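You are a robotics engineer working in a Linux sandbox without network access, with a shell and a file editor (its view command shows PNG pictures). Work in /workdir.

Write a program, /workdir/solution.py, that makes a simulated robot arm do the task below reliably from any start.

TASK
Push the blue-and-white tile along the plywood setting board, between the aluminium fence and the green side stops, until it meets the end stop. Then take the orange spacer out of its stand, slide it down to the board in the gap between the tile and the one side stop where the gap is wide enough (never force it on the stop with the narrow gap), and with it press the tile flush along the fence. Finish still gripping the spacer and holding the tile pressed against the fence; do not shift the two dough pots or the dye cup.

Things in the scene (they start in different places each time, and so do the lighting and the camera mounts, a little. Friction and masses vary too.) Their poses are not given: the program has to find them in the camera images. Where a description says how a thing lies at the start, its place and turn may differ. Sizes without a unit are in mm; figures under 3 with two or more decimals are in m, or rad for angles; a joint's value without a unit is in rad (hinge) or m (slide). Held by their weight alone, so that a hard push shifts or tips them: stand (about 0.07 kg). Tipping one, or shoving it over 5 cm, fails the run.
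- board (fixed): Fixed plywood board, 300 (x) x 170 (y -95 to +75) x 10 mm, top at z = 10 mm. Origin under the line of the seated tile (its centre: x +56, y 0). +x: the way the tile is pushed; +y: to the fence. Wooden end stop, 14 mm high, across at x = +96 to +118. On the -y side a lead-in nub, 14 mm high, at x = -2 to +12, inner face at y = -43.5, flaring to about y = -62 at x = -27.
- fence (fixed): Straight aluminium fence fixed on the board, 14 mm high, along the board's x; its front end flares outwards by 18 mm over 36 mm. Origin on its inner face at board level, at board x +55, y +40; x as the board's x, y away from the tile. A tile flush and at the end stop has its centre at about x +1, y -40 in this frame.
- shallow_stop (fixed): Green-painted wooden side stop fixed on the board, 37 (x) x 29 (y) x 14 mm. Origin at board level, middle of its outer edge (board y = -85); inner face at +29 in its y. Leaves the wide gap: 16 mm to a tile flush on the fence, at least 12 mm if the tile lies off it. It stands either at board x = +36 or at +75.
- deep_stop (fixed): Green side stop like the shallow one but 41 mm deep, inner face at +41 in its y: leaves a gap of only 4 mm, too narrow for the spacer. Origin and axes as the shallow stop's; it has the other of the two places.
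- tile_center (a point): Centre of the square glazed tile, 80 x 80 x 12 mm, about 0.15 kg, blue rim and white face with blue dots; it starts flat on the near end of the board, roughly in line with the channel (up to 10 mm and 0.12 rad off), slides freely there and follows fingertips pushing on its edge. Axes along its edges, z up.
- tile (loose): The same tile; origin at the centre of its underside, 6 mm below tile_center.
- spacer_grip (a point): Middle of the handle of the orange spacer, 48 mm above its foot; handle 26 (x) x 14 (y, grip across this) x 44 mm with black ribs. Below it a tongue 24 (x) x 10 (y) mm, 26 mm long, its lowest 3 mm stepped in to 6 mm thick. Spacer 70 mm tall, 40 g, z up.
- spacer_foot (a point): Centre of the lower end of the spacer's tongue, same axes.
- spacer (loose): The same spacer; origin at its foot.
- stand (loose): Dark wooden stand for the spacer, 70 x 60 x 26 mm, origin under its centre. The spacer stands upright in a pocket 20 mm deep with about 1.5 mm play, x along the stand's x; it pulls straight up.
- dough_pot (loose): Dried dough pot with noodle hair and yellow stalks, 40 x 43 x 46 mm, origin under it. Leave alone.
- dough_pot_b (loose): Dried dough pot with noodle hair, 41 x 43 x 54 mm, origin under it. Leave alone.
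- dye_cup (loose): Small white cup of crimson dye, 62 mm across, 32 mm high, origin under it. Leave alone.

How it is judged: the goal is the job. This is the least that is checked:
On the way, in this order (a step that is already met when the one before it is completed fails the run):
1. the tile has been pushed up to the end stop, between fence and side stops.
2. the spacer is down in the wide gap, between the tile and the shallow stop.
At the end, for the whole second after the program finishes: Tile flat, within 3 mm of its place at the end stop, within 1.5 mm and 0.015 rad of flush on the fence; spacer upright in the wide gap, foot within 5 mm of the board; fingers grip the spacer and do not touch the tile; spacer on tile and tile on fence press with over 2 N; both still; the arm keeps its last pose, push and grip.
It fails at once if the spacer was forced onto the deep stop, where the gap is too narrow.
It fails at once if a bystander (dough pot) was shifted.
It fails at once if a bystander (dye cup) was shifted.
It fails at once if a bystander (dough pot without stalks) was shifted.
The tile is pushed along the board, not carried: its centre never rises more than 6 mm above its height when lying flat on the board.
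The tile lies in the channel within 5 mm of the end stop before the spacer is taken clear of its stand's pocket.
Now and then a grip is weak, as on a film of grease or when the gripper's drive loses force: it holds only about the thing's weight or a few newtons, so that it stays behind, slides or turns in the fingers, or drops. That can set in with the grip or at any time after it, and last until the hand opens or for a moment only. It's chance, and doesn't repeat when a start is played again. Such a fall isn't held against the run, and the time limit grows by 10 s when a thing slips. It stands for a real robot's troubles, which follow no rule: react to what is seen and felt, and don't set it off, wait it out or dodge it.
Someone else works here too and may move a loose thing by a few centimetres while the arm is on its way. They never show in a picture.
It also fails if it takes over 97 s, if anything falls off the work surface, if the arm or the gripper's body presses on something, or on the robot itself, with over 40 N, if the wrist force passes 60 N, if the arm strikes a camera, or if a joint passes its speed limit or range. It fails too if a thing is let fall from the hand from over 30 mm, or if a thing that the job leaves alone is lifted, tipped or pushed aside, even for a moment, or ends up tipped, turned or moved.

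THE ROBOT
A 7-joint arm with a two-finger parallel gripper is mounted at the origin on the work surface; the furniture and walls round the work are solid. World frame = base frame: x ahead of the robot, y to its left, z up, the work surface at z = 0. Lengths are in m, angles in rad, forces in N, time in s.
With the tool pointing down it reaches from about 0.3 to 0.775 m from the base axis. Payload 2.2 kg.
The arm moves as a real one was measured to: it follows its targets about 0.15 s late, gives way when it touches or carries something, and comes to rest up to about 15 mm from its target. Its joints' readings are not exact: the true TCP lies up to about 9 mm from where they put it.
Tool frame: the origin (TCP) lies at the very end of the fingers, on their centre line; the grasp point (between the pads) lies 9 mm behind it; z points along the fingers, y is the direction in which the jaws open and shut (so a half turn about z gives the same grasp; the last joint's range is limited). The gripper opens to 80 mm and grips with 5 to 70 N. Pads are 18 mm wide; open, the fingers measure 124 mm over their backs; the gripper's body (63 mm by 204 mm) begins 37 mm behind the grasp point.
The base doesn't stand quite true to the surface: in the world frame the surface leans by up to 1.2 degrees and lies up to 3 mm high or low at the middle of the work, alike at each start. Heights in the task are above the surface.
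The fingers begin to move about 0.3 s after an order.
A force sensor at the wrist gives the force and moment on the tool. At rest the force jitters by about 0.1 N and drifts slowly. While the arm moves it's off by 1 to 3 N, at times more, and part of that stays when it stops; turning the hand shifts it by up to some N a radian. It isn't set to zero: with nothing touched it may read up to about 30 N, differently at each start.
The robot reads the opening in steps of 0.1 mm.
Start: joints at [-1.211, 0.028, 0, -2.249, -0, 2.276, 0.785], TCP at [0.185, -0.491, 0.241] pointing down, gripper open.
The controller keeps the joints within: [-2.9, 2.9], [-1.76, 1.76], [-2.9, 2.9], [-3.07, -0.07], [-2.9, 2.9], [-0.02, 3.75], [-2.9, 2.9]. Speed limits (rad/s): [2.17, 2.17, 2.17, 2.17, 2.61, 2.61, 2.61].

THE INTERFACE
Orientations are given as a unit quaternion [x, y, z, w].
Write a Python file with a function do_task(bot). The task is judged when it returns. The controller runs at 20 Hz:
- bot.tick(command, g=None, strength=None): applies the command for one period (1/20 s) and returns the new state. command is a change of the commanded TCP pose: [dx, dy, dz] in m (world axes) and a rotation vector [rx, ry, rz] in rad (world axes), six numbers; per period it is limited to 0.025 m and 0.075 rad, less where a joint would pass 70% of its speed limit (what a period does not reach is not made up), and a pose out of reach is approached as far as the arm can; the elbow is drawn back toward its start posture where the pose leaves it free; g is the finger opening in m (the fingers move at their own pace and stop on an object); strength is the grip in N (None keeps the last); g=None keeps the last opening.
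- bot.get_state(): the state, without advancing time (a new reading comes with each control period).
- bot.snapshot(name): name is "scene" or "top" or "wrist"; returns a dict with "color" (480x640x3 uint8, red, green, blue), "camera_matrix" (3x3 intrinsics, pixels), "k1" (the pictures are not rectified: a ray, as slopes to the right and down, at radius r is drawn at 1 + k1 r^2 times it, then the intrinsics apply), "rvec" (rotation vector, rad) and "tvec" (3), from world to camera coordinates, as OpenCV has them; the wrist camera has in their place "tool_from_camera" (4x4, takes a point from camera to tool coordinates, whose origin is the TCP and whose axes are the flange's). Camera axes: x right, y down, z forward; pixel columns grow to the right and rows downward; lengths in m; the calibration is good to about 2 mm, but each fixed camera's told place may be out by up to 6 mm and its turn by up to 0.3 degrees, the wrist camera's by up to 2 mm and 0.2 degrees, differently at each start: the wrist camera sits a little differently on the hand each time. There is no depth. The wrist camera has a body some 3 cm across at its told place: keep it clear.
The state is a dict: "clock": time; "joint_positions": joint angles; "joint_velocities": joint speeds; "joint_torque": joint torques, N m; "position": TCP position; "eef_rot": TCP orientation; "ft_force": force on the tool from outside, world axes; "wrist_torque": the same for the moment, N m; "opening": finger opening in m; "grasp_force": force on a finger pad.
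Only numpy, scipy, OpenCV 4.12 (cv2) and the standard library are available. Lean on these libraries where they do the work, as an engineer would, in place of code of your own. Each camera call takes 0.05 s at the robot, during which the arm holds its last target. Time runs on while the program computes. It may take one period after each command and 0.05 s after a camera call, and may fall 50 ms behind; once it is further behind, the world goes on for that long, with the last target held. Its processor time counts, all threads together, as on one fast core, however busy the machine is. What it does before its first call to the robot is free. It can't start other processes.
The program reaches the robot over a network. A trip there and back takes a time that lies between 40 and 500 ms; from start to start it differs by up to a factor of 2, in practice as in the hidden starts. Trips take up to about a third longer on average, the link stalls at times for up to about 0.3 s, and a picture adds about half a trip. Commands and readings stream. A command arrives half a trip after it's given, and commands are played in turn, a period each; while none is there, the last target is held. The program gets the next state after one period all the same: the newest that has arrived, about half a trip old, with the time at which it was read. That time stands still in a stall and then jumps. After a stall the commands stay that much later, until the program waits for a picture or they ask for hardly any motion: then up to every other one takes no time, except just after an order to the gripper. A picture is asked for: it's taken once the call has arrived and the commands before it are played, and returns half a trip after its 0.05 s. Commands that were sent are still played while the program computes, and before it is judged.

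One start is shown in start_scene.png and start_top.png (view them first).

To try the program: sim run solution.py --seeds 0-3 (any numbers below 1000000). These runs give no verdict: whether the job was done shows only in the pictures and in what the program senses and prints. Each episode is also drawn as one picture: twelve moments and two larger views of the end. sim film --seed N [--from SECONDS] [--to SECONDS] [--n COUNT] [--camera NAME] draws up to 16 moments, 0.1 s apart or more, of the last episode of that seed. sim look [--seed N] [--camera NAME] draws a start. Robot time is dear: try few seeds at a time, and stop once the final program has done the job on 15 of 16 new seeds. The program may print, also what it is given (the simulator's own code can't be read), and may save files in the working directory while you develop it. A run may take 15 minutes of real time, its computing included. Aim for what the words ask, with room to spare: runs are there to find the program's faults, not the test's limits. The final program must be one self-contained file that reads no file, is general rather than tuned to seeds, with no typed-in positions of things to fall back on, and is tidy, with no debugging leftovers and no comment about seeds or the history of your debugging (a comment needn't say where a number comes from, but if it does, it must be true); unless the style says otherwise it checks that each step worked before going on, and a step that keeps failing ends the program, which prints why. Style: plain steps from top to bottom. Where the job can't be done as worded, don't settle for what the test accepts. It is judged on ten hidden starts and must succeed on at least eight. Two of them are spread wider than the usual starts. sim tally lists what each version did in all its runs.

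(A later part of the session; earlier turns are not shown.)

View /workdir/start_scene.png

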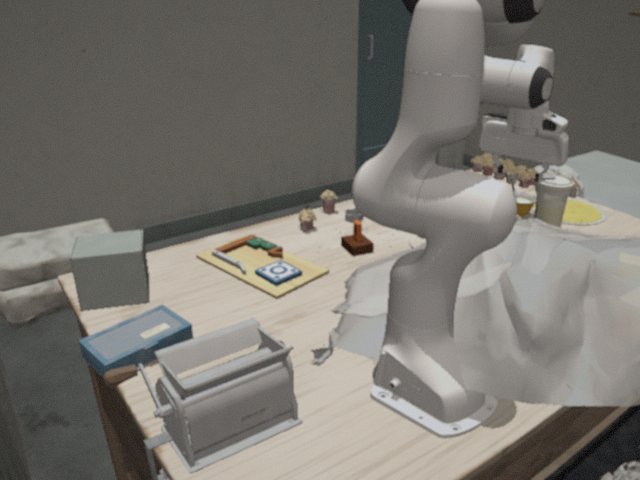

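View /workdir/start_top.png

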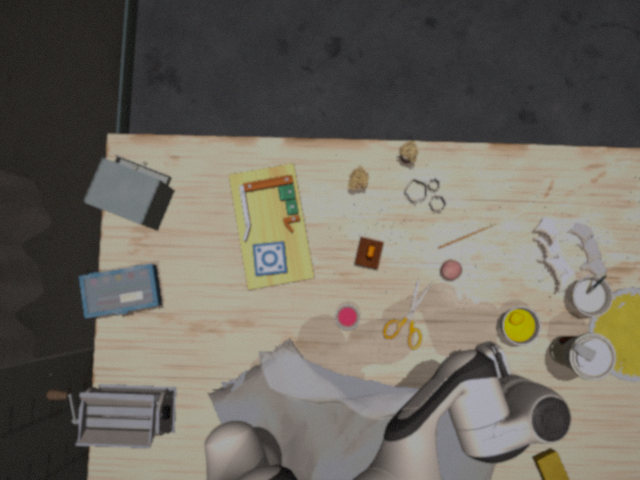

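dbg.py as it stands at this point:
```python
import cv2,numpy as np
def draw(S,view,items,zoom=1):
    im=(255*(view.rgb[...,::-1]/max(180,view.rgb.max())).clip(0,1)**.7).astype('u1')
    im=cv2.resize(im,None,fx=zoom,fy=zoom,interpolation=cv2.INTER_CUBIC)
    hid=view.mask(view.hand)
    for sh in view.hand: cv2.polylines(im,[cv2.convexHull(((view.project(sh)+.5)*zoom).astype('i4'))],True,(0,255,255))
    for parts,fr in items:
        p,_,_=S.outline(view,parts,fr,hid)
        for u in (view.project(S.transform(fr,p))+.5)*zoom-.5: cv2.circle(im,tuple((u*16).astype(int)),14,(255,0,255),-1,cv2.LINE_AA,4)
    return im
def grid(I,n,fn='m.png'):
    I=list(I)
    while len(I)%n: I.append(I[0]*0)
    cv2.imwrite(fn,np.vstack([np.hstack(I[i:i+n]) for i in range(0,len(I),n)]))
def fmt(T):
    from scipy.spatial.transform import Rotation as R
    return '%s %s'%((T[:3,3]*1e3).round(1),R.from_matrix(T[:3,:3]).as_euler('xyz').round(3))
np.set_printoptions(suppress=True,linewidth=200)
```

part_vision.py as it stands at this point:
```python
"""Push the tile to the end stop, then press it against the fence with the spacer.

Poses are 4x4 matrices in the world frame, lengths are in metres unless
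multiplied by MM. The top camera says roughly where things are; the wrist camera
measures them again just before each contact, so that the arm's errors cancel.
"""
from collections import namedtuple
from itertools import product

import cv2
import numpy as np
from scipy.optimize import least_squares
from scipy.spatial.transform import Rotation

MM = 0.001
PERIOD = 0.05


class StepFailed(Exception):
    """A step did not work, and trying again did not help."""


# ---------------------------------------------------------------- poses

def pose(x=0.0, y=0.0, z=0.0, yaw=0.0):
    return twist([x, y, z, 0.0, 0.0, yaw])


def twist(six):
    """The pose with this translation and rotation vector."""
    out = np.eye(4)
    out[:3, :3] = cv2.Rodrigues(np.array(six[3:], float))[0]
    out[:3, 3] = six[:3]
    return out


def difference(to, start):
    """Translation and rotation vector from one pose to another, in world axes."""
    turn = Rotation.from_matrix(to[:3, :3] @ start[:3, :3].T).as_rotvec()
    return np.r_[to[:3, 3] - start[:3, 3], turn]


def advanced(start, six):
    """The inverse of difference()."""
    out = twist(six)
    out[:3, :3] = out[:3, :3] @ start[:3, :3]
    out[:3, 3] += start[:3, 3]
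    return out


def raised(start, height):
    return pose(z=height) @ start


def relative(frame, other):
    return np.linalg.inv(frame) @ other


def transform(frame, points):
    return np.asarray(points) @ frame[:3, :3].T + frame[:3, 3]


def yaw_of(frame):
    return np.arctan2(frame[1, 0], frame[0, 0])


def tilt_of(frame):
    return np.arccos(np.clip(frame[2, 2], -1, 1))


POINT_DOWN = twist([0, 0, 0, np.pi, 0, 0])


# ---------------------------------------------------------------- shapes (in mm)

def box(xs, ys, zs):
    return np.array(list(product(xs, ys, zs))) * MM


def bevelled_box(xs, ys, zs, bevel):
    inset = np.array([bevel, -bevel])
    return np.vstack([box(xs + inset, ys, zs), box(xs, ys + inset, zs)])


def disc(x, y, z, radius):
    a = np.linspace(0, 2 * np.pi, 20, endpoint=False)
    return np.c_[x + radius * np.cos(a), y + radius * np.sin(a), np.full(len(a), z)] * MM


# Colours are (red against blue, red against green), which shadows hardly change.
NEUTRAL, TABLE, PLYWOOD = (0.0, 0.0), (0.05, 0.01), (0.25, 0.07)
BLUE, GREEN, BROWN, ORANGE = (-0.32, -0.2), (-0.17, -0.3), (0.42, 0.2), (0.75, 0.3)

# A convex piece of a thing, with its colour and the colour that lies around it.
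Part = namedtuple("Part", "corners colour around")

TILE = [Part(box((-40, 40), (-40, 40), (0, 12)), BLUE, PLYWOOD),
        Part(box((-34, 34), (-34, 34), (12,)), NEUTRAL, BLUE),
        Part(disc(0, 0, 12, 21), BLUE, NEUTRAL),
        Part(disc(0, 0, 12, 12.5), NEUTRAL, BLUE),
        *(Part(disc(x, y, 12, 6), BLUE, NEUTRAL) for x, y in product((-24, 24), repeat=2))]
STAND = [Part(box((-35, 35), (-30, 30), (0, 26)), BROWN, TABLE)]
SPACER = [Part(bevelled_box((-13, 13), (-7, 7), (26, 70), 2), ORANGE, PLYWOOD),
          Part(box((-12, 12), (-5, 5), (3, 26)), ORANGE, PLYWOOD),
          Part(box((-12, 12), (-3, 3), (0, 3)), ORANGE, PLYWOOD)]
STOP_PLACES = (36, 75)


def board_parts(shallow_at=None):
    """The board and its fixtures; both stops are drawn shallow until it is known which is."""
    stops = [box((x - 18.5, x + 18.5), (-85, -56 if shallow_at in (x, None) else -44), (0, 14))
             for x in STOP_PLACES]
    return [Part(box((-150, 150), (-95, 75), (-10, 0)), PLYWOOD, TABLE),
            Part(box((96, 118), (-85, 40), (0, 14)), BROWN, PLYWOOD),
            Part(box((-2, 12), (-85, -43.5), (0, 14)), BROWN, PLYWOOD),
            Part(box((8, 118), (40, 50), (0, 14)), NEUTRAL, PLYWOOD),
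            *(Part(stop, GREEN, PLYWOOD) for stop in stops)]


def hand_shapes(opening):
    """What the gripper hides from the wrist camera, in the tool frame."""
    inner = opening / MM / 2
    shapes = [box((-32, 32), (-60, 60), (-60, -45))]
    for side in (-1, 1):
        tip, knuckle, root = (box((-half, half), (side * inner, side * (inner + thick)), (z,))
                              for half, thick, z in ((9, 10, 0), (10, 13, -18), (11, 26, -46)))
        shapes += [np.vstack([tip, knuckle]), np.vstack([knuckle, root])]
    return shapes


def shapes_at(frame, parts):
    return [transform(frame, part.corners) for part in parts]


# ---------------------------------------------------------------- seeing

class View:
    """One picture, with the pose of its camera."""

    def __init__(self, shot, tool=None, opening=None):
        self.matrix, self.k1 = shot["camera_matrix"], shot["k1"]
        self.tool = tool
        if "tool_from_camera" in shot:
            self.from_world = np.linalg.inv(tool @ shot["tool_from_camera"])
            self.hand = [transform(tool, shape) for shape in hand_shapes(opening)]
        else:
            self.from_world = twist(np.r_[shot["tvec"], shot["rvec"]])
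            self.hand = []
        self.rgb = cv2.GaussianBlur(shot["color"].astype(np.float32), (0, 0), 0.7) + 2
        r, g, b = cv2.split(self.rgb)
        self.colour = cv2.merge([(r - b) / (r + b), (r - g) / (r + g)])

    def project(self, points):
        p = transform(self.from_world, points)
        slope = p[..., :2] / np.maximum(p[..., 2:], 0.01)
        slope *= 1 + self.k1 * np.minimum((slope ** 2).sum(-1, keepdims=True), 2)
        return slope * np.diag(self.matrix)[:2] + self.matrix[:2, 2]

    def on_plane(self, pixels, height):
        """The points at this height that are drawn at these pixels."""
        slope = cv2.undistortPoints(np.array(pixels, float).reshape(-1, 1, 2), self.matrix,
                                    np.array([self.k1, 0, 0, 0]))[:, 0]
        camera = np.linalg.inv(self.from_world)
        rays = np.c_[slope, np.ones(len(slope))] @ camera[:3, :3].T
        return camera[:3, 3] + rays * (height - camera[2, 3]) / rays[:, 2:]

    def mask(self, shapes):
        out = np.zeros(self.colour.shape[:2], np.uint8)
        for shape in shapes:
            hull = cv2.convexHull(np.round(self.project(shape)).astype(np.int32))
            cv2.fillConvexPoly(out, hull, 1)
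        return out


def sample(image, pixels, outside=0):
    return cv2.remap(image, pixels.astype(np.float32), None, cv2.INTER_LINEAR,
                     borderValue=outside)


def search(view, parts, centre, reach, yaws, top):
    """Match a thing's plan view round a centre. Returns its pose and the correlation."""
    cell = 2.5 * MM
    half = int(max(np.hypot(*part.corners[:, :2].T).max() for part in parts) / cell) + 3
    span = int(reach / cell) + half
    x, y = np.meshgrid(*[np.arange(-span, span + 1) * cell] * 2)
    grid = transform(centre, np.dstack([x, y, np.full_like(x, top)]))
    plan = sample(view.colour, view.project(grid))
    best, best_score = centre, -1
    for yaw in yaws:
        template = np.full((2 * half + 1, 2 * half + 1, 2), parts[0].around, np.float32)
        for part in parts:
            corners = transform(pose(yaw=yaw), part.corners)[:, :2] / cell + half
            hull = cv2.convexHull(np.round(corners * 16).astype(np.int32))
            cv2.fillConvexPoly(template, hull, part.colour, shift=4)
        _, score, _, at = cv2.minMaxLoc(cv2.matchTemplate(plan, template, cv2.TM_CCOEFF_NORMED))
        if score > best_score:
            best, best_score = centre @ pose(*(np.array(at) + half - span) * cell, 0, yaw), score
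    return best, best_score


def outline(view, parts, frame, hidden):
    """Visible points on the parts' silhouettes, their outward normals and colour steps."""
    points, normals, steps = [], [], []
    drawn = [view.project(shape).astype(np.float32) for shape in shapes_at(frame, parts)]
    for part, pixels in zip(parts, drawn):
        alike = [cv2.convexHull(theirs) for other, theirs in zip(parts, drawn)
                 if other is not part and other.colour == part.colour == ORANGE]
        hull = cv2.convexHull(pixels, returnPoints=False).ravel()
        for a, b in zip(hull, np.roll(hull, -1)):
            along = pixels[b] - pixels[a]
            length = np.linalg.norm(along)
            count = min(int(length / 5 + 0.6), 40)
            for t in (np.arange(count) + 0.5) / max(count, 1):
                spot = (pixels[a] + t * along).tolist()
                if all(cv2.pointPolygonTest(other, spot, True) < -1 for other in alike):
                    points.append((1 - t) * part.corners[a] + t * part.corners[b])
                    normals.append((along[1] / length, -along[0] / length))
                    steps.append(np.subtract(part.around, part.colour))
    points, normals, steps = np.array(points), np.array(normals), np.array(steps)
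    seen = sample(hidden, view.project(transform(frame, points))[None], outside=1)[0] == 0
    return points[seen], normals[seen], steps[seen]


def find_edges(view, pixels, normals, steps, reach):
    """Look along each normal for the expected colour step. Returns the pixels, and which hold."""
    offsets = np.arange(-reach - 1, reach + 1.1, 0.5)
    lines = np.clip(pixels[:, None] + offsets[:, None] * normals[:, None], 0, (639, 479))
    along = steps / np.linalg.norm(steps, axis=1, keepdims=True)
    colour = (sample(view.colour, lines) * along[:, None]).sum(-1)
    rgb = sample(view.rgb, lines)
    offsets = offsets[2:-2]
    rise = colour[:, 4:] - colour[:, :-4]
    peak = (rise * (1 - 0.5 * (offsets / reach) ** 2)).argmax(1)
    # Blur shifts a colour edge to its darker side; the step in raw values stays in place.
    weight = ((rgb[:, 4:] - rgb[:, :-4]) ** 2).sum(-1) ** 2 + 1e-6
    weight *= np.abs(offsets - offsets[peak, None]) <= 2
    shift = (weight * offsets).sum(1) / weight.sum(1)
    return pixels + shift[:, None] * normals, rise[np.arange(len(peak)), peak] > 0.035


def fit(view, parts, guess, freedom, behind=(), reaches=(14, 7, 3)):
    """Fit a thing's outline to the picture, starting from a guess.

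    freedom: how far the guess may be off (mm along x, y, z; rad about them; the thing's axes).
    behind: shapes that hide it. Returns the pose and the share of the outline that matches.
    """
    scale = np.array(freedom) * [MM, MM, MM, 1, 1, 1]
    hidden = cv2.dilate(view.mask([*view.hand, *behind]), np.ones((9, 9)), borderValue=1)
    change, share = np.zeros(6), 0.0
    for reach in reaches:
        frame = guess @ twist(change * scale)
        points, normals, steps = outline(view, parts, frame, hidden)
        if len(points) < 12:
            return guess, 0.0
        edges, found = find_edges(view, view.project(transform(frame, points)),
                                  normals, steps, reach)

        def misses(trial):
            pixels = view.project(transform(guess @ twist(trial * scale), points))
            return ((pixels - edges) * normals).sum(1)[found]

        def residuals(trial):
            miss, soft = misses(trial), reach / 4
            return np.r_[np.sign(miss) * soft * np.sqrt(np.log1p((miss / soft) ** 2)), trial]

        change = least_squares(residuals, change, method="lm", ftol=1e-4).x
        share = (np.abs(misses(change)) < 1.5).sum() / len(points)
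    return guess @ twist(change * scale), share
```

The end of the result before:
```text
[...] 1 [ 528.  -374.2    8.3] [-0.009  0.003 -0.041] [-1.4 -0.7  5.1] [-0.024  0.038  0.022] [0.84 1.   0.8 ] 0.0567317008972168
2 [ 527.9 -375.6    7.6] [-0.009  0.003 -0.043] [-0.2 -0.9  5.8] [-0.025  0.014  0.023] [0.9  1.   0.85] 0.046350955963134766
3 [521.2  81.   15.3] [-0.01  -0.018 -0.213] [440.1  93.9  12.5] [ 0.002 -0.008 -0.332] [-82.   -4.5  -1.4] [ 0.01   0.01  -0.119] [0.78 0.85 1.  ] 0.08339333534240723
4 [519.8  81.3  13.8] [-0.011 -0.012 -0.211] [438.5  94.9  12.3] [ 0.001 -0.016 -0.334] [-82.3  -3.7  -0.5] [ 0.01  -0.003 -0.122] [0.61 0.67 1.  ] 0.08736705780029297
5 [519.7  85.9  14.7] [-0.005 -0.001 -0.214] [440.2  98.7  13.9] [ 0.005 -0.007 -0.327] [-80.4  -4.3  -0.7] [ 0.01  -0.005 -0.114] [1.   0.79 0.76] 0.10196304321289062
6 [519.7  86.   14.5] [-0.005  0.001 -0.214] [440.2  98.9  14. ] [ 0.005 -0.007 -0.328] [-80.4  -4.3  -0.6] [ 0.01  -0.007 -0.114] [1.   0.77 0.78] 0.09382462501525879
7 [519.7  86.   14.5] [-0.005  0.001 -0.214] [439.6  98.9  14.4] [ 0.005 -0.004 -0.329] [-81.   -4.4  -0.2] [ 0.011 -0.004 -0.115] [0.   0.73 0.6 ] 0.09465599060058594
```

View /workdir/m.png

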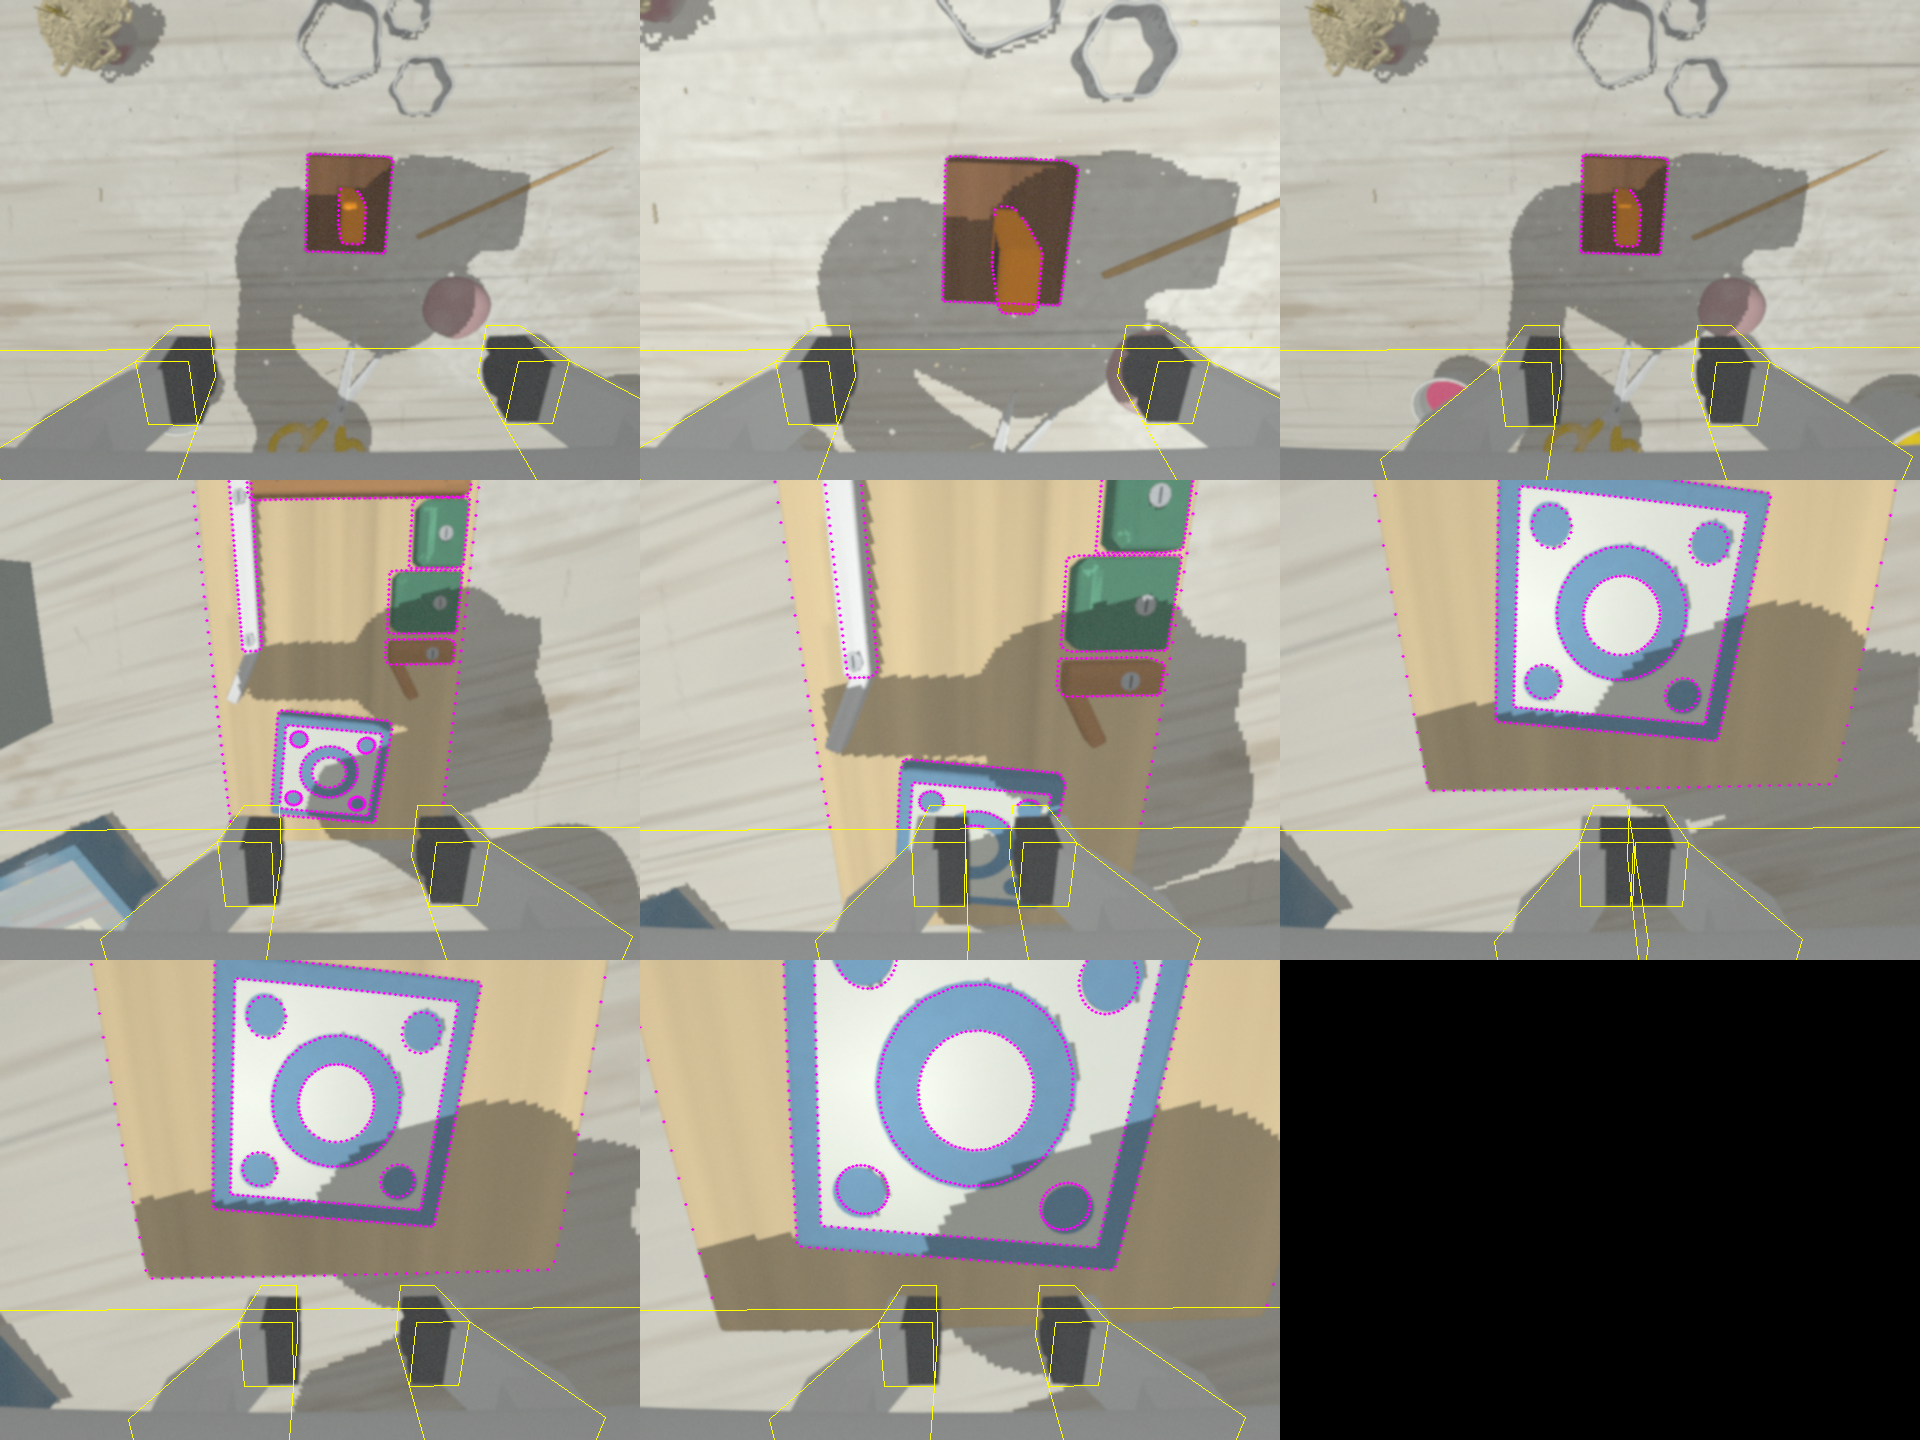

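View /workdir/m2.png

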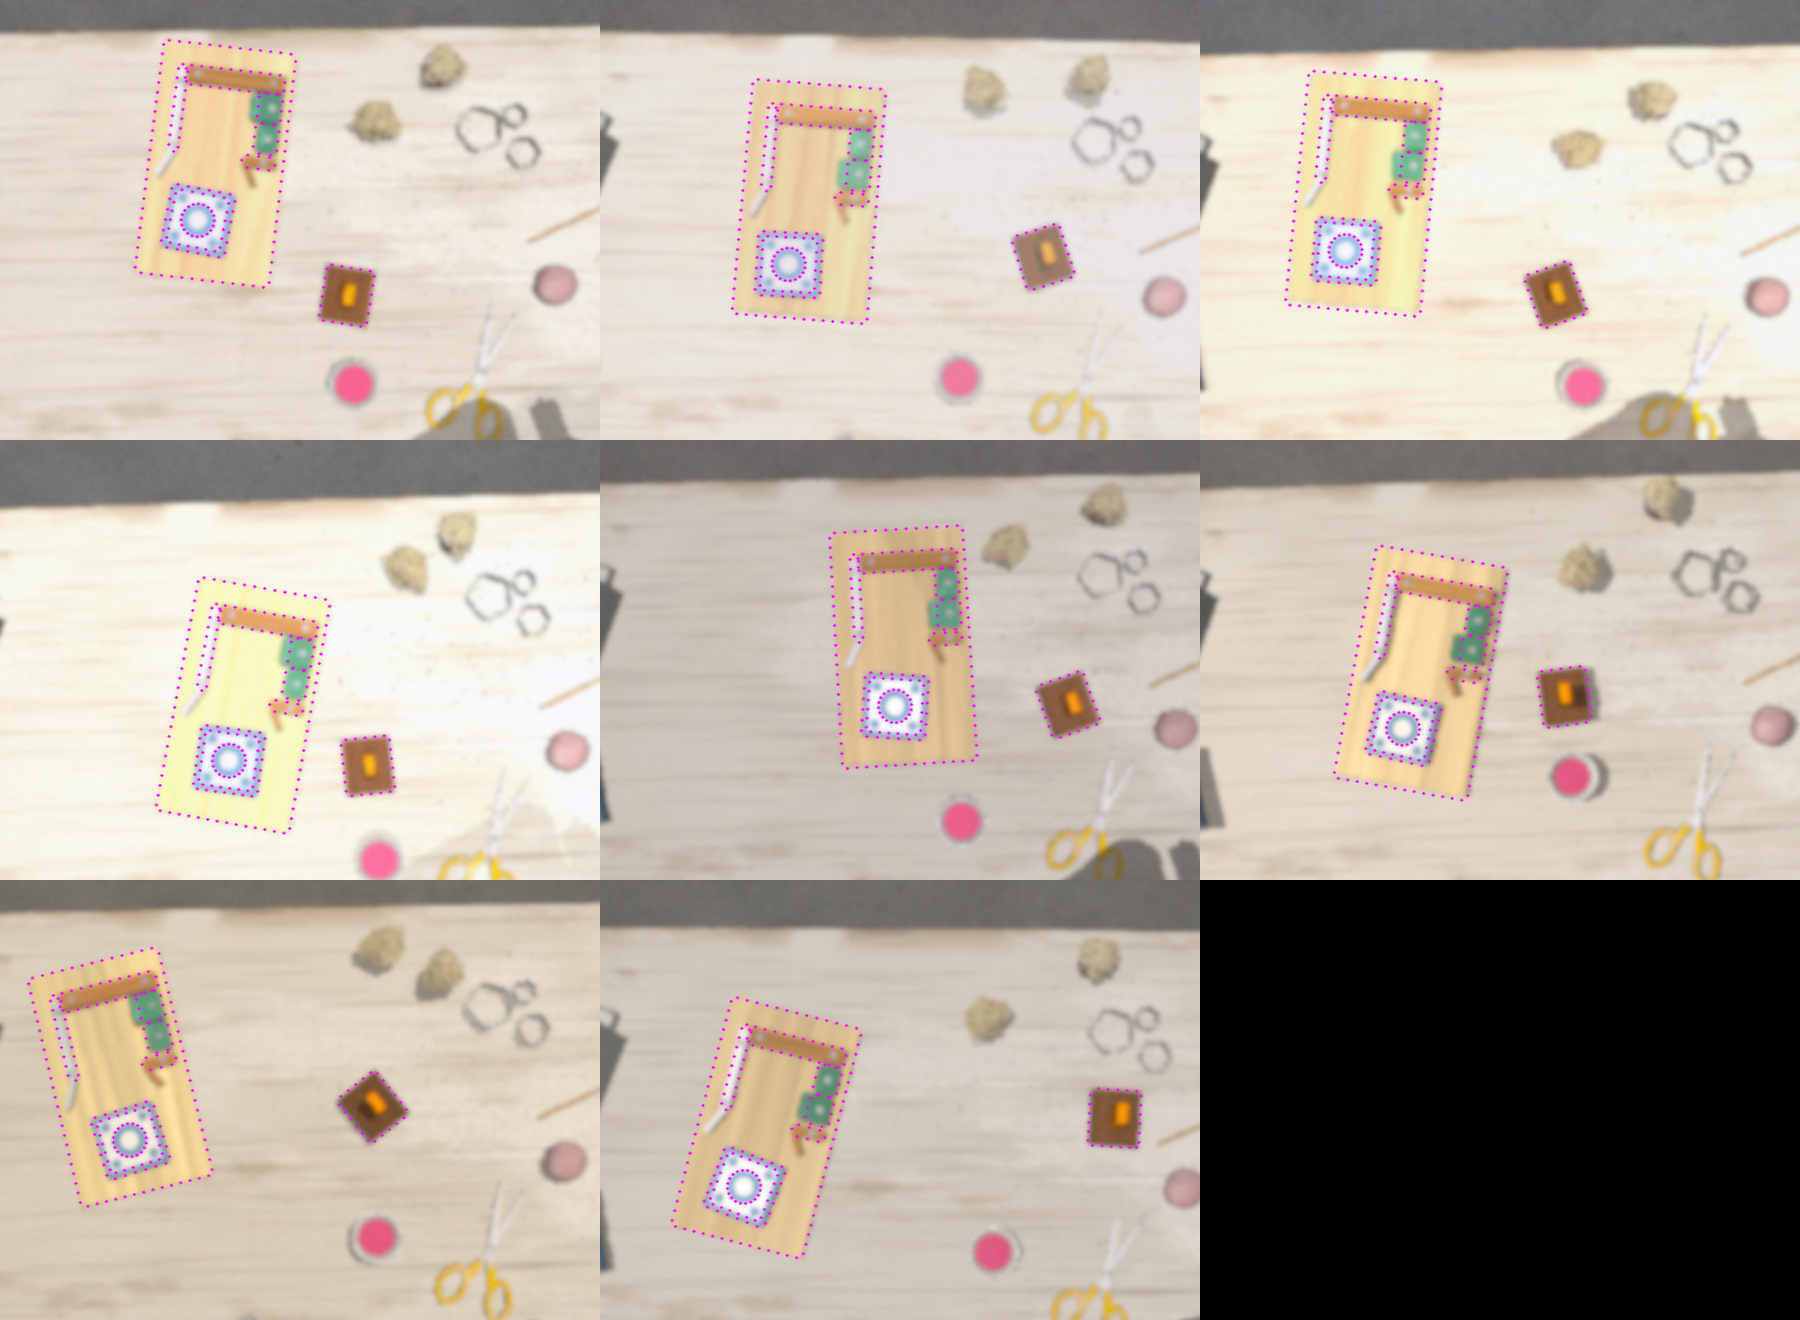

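```bash
cd /workdir; sed -i 's/box((-32, 32), (-60, 60), (-60, -45))/box((-22, 22), (-70, 70), (-50, -46))/' part_vision.py
cat >> dbg.py <<'E'
def resid(S,v,parts,F,behind=()):
    hid=cv2.dilate(v.mask([*v.hand,*behind]),np.ones((9,9)),borderValue=1)
    for k,part in enumerate(parts):
        p,n,st=S.outline(v,[part],F,hid)
        if len(p)<3: continue
        W=S.transform(F,p);px=v.project(W);e,ok=S.find_edges(v,px,n,st,7)
        d=((e-px)*n).sum(1)*S.transform(v.from_world,W)[:,2]/v.matrix[0,0]*1e3
        print('   part',k,{nm:(float(np.median(d[m]).round(2)),int(m.sum())) for nm,dr in dict(L=(-1,0),R=(1,0),U=(0,-1),D=(0,1)).items() if (m:=ok&(n@dr>.8)).sum()>1})
E
cat > t5.py <<'E'
import part_vision as S,pickle
from part_vision import *
from dbg import *
log,p=pickle.load(open('d/p1.pkl','rb'));I=[]
B=pose(.52,.081,.014,-.213);T=pose(.44,.095,.014,-.33)
for i in (3,4,5):
    o=p[i];s=o['s'];tool=twist(np.r_[s['position'],Rotation.from_quat(s['eef_rot']).as_rotvec()]);v=View(o,tool,s['opening'])
    P=board_parts(75);B,s=fit(v,[P[0],P[0],P[0],P[4],P[5]],B,(10,10,5,.01,.01,.05));print(fmt(B),s);resid(S,v,P,B)
    T,s=fit(v,TILE[:1],T,(10,10,5,.01,.01,.05));print(fmt(T),s);resid(S,v,TILE,T)
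    I.append(draw(S,v,[(P,B),(TILE,T)],3)[:,380:1750])
grid(I[:2],2)
E
python3 t5.py
```

View /workdir/m.png

```text
[520.9  80.1  13.6] [-0.006  0.001 -0.218] 0.9185393258426966
   part 0 {'L': (-0.04, 31), 'R': (-0.06, 29), 'D': (0.09, 24)}
   part 1 {'L': (0.31, 4), 'R': (-0.22, 2), 'D': (-1.18, 42)}
   part 2 {'L': (-0.81, 4), 'R': (0.29, 4), 'U': (4.04, 14), 'D': (-0.02, 12)}
   part 3 {'L': (2.0, 34), 'R': (-1.25, 34)}
   part 4 {'L': (-1.02, 12), 'R': (-0.21, 13), 'U': (-0.28, 15), 'D': (-0.09, 14)}
   part 5 {'L': (-1.29, 13), 'R': (-0.18, 14), 'U': (0.01, 10), 'D': (-0.61, 10)}
[440.3  93.9  11.8] [-0.003 -0.007 -0.331] 1.0
   part 0 {'L': (0.09, 18), 'R': (0.08, 21), 'U': (-0.14, 22), 'D': (-0.13, 18)}
   part 1 {'L': (-0.45, 16), 'R': (-0.05, 17), 'U': (-0.75, 19), 'D': (0.38, 17)}
   part 2 {'L': (0.07, 8), 'R': (0.38, 6), 'U': (-0.18, 10), 'D': (1.06, 10)}
   part 3 {'L': (-0.31, 4), 'R': (0.16, 3), 'U': (-1.03, 5), 'D': (1.06, 5)}
   part 4 {'L': (-0.6, 3), 'R': (0.35, 3), 'U': (-1.08, 5), 'D': (1.05, 5)}
   part 5 {'L': (-0.1, 4), 'R': (0.27, 4), 'U': (-0.74, 5), 'D': (1.01, 5)}
   part 6 {'L': (-0.66, 4), 'R': (0.96, 3), 'U': (-0.27, 5), 'D': (0.55, 5)}
   part 7 {'L': (0.04, 4), 'R': (-0.16, 4), 'U': (-0.19, 4), 'D': (0.33, 4)}
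[519.7  80.7  13.6] [-0.001 -0.002 -0.216] 0.8169014084507042
   part 0 {'L': (0.03, 26), 'R': (0.01, 26)}
   part 2 {'L': (-0.95, 6), 'R': (0.4, 7), 'U': (1.18, 22), 'D': (0.06, 16)}
   part 3 {'L': (2.18, 26), 'R': (-0.92, 28)}
   part 4 {'L': (-1.12, 18), 'R': (-0.14, 19), 'U': (-0.23, 23), 'D': (-0.05, 21)}
   part 5 {'L': (-1.4, 13), 'R': (-0.1, 14), 'D': (-0.59, 17)}
[438.6  94.9  12.6] [-0.005 -0.007 -0.334] 1.0
   part 0 {'L': (0.01, 17), 'R': (-0.02, 8), 'U': (-0.04, 31)}
   part 1 {'L': (-0.55, 10), 'U': (-0.31, 28)}
   part 2 {'U': (0.41, 8), 'D': (1.06, 5)}
   part 3 {'R': (0.35, 3), 'U': (-0.78, 6), 'D': (0.98, 5)}
   part 6 {'U': (-0.15, 3)}
   part 7 {'L': (0.2, 4), 'U': (0.29, 5)}
[519.8  85.7  14.6] [-0.004  0.    -0.214] 1.0
   part 0 {'L': (0.0, 15), 'R': (0.03, 15), 'D': (-0.01, 40)}
[440.4  98.8  14.1] [-0.003 -0.003 -0.328] 1.0
   part 0 {'L': (0.01, 37), 'R': (0.0, 40), 'U': (-0.01, 10), 'D': (-0.0, 40)}
   part 1 {'L': (-0.38, 40), 'R': (0.02, 40), 'U': (-0.34, 40), 'D': (-0.0, 39)}
   part 2 {'L': (0.33, 16), 'R': (0.91, 20), 'U': (0.53, 16), 'D': (0.72, 16)}
   part 3 {'L': (-0.24, 12), 'R': (0.27, 15), 'U': (-0.16, 12), 'D': (0.21, 8)}
   part 4 {'L': (-0.67, 4), 'R': (0.6, 4), 'U': (-0.6, 4), 'D': (0.93, 5)}
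   part 5 {'L': (0.44, 4), 'R': (0.12, 4), 'U': (-0.46, 4), 'D': (0.88, 4)}
   part 6 {'L': (-0.68, 5), 'R': (1.15, 5), 'U': (0.59, 3), 'D': (-0.29, 4)}
   part 7 {'L': (0.5, 4), 'R': (-0.1, 4), 'U': (0.74, 4), 'D': (-0.19, 4)}
```

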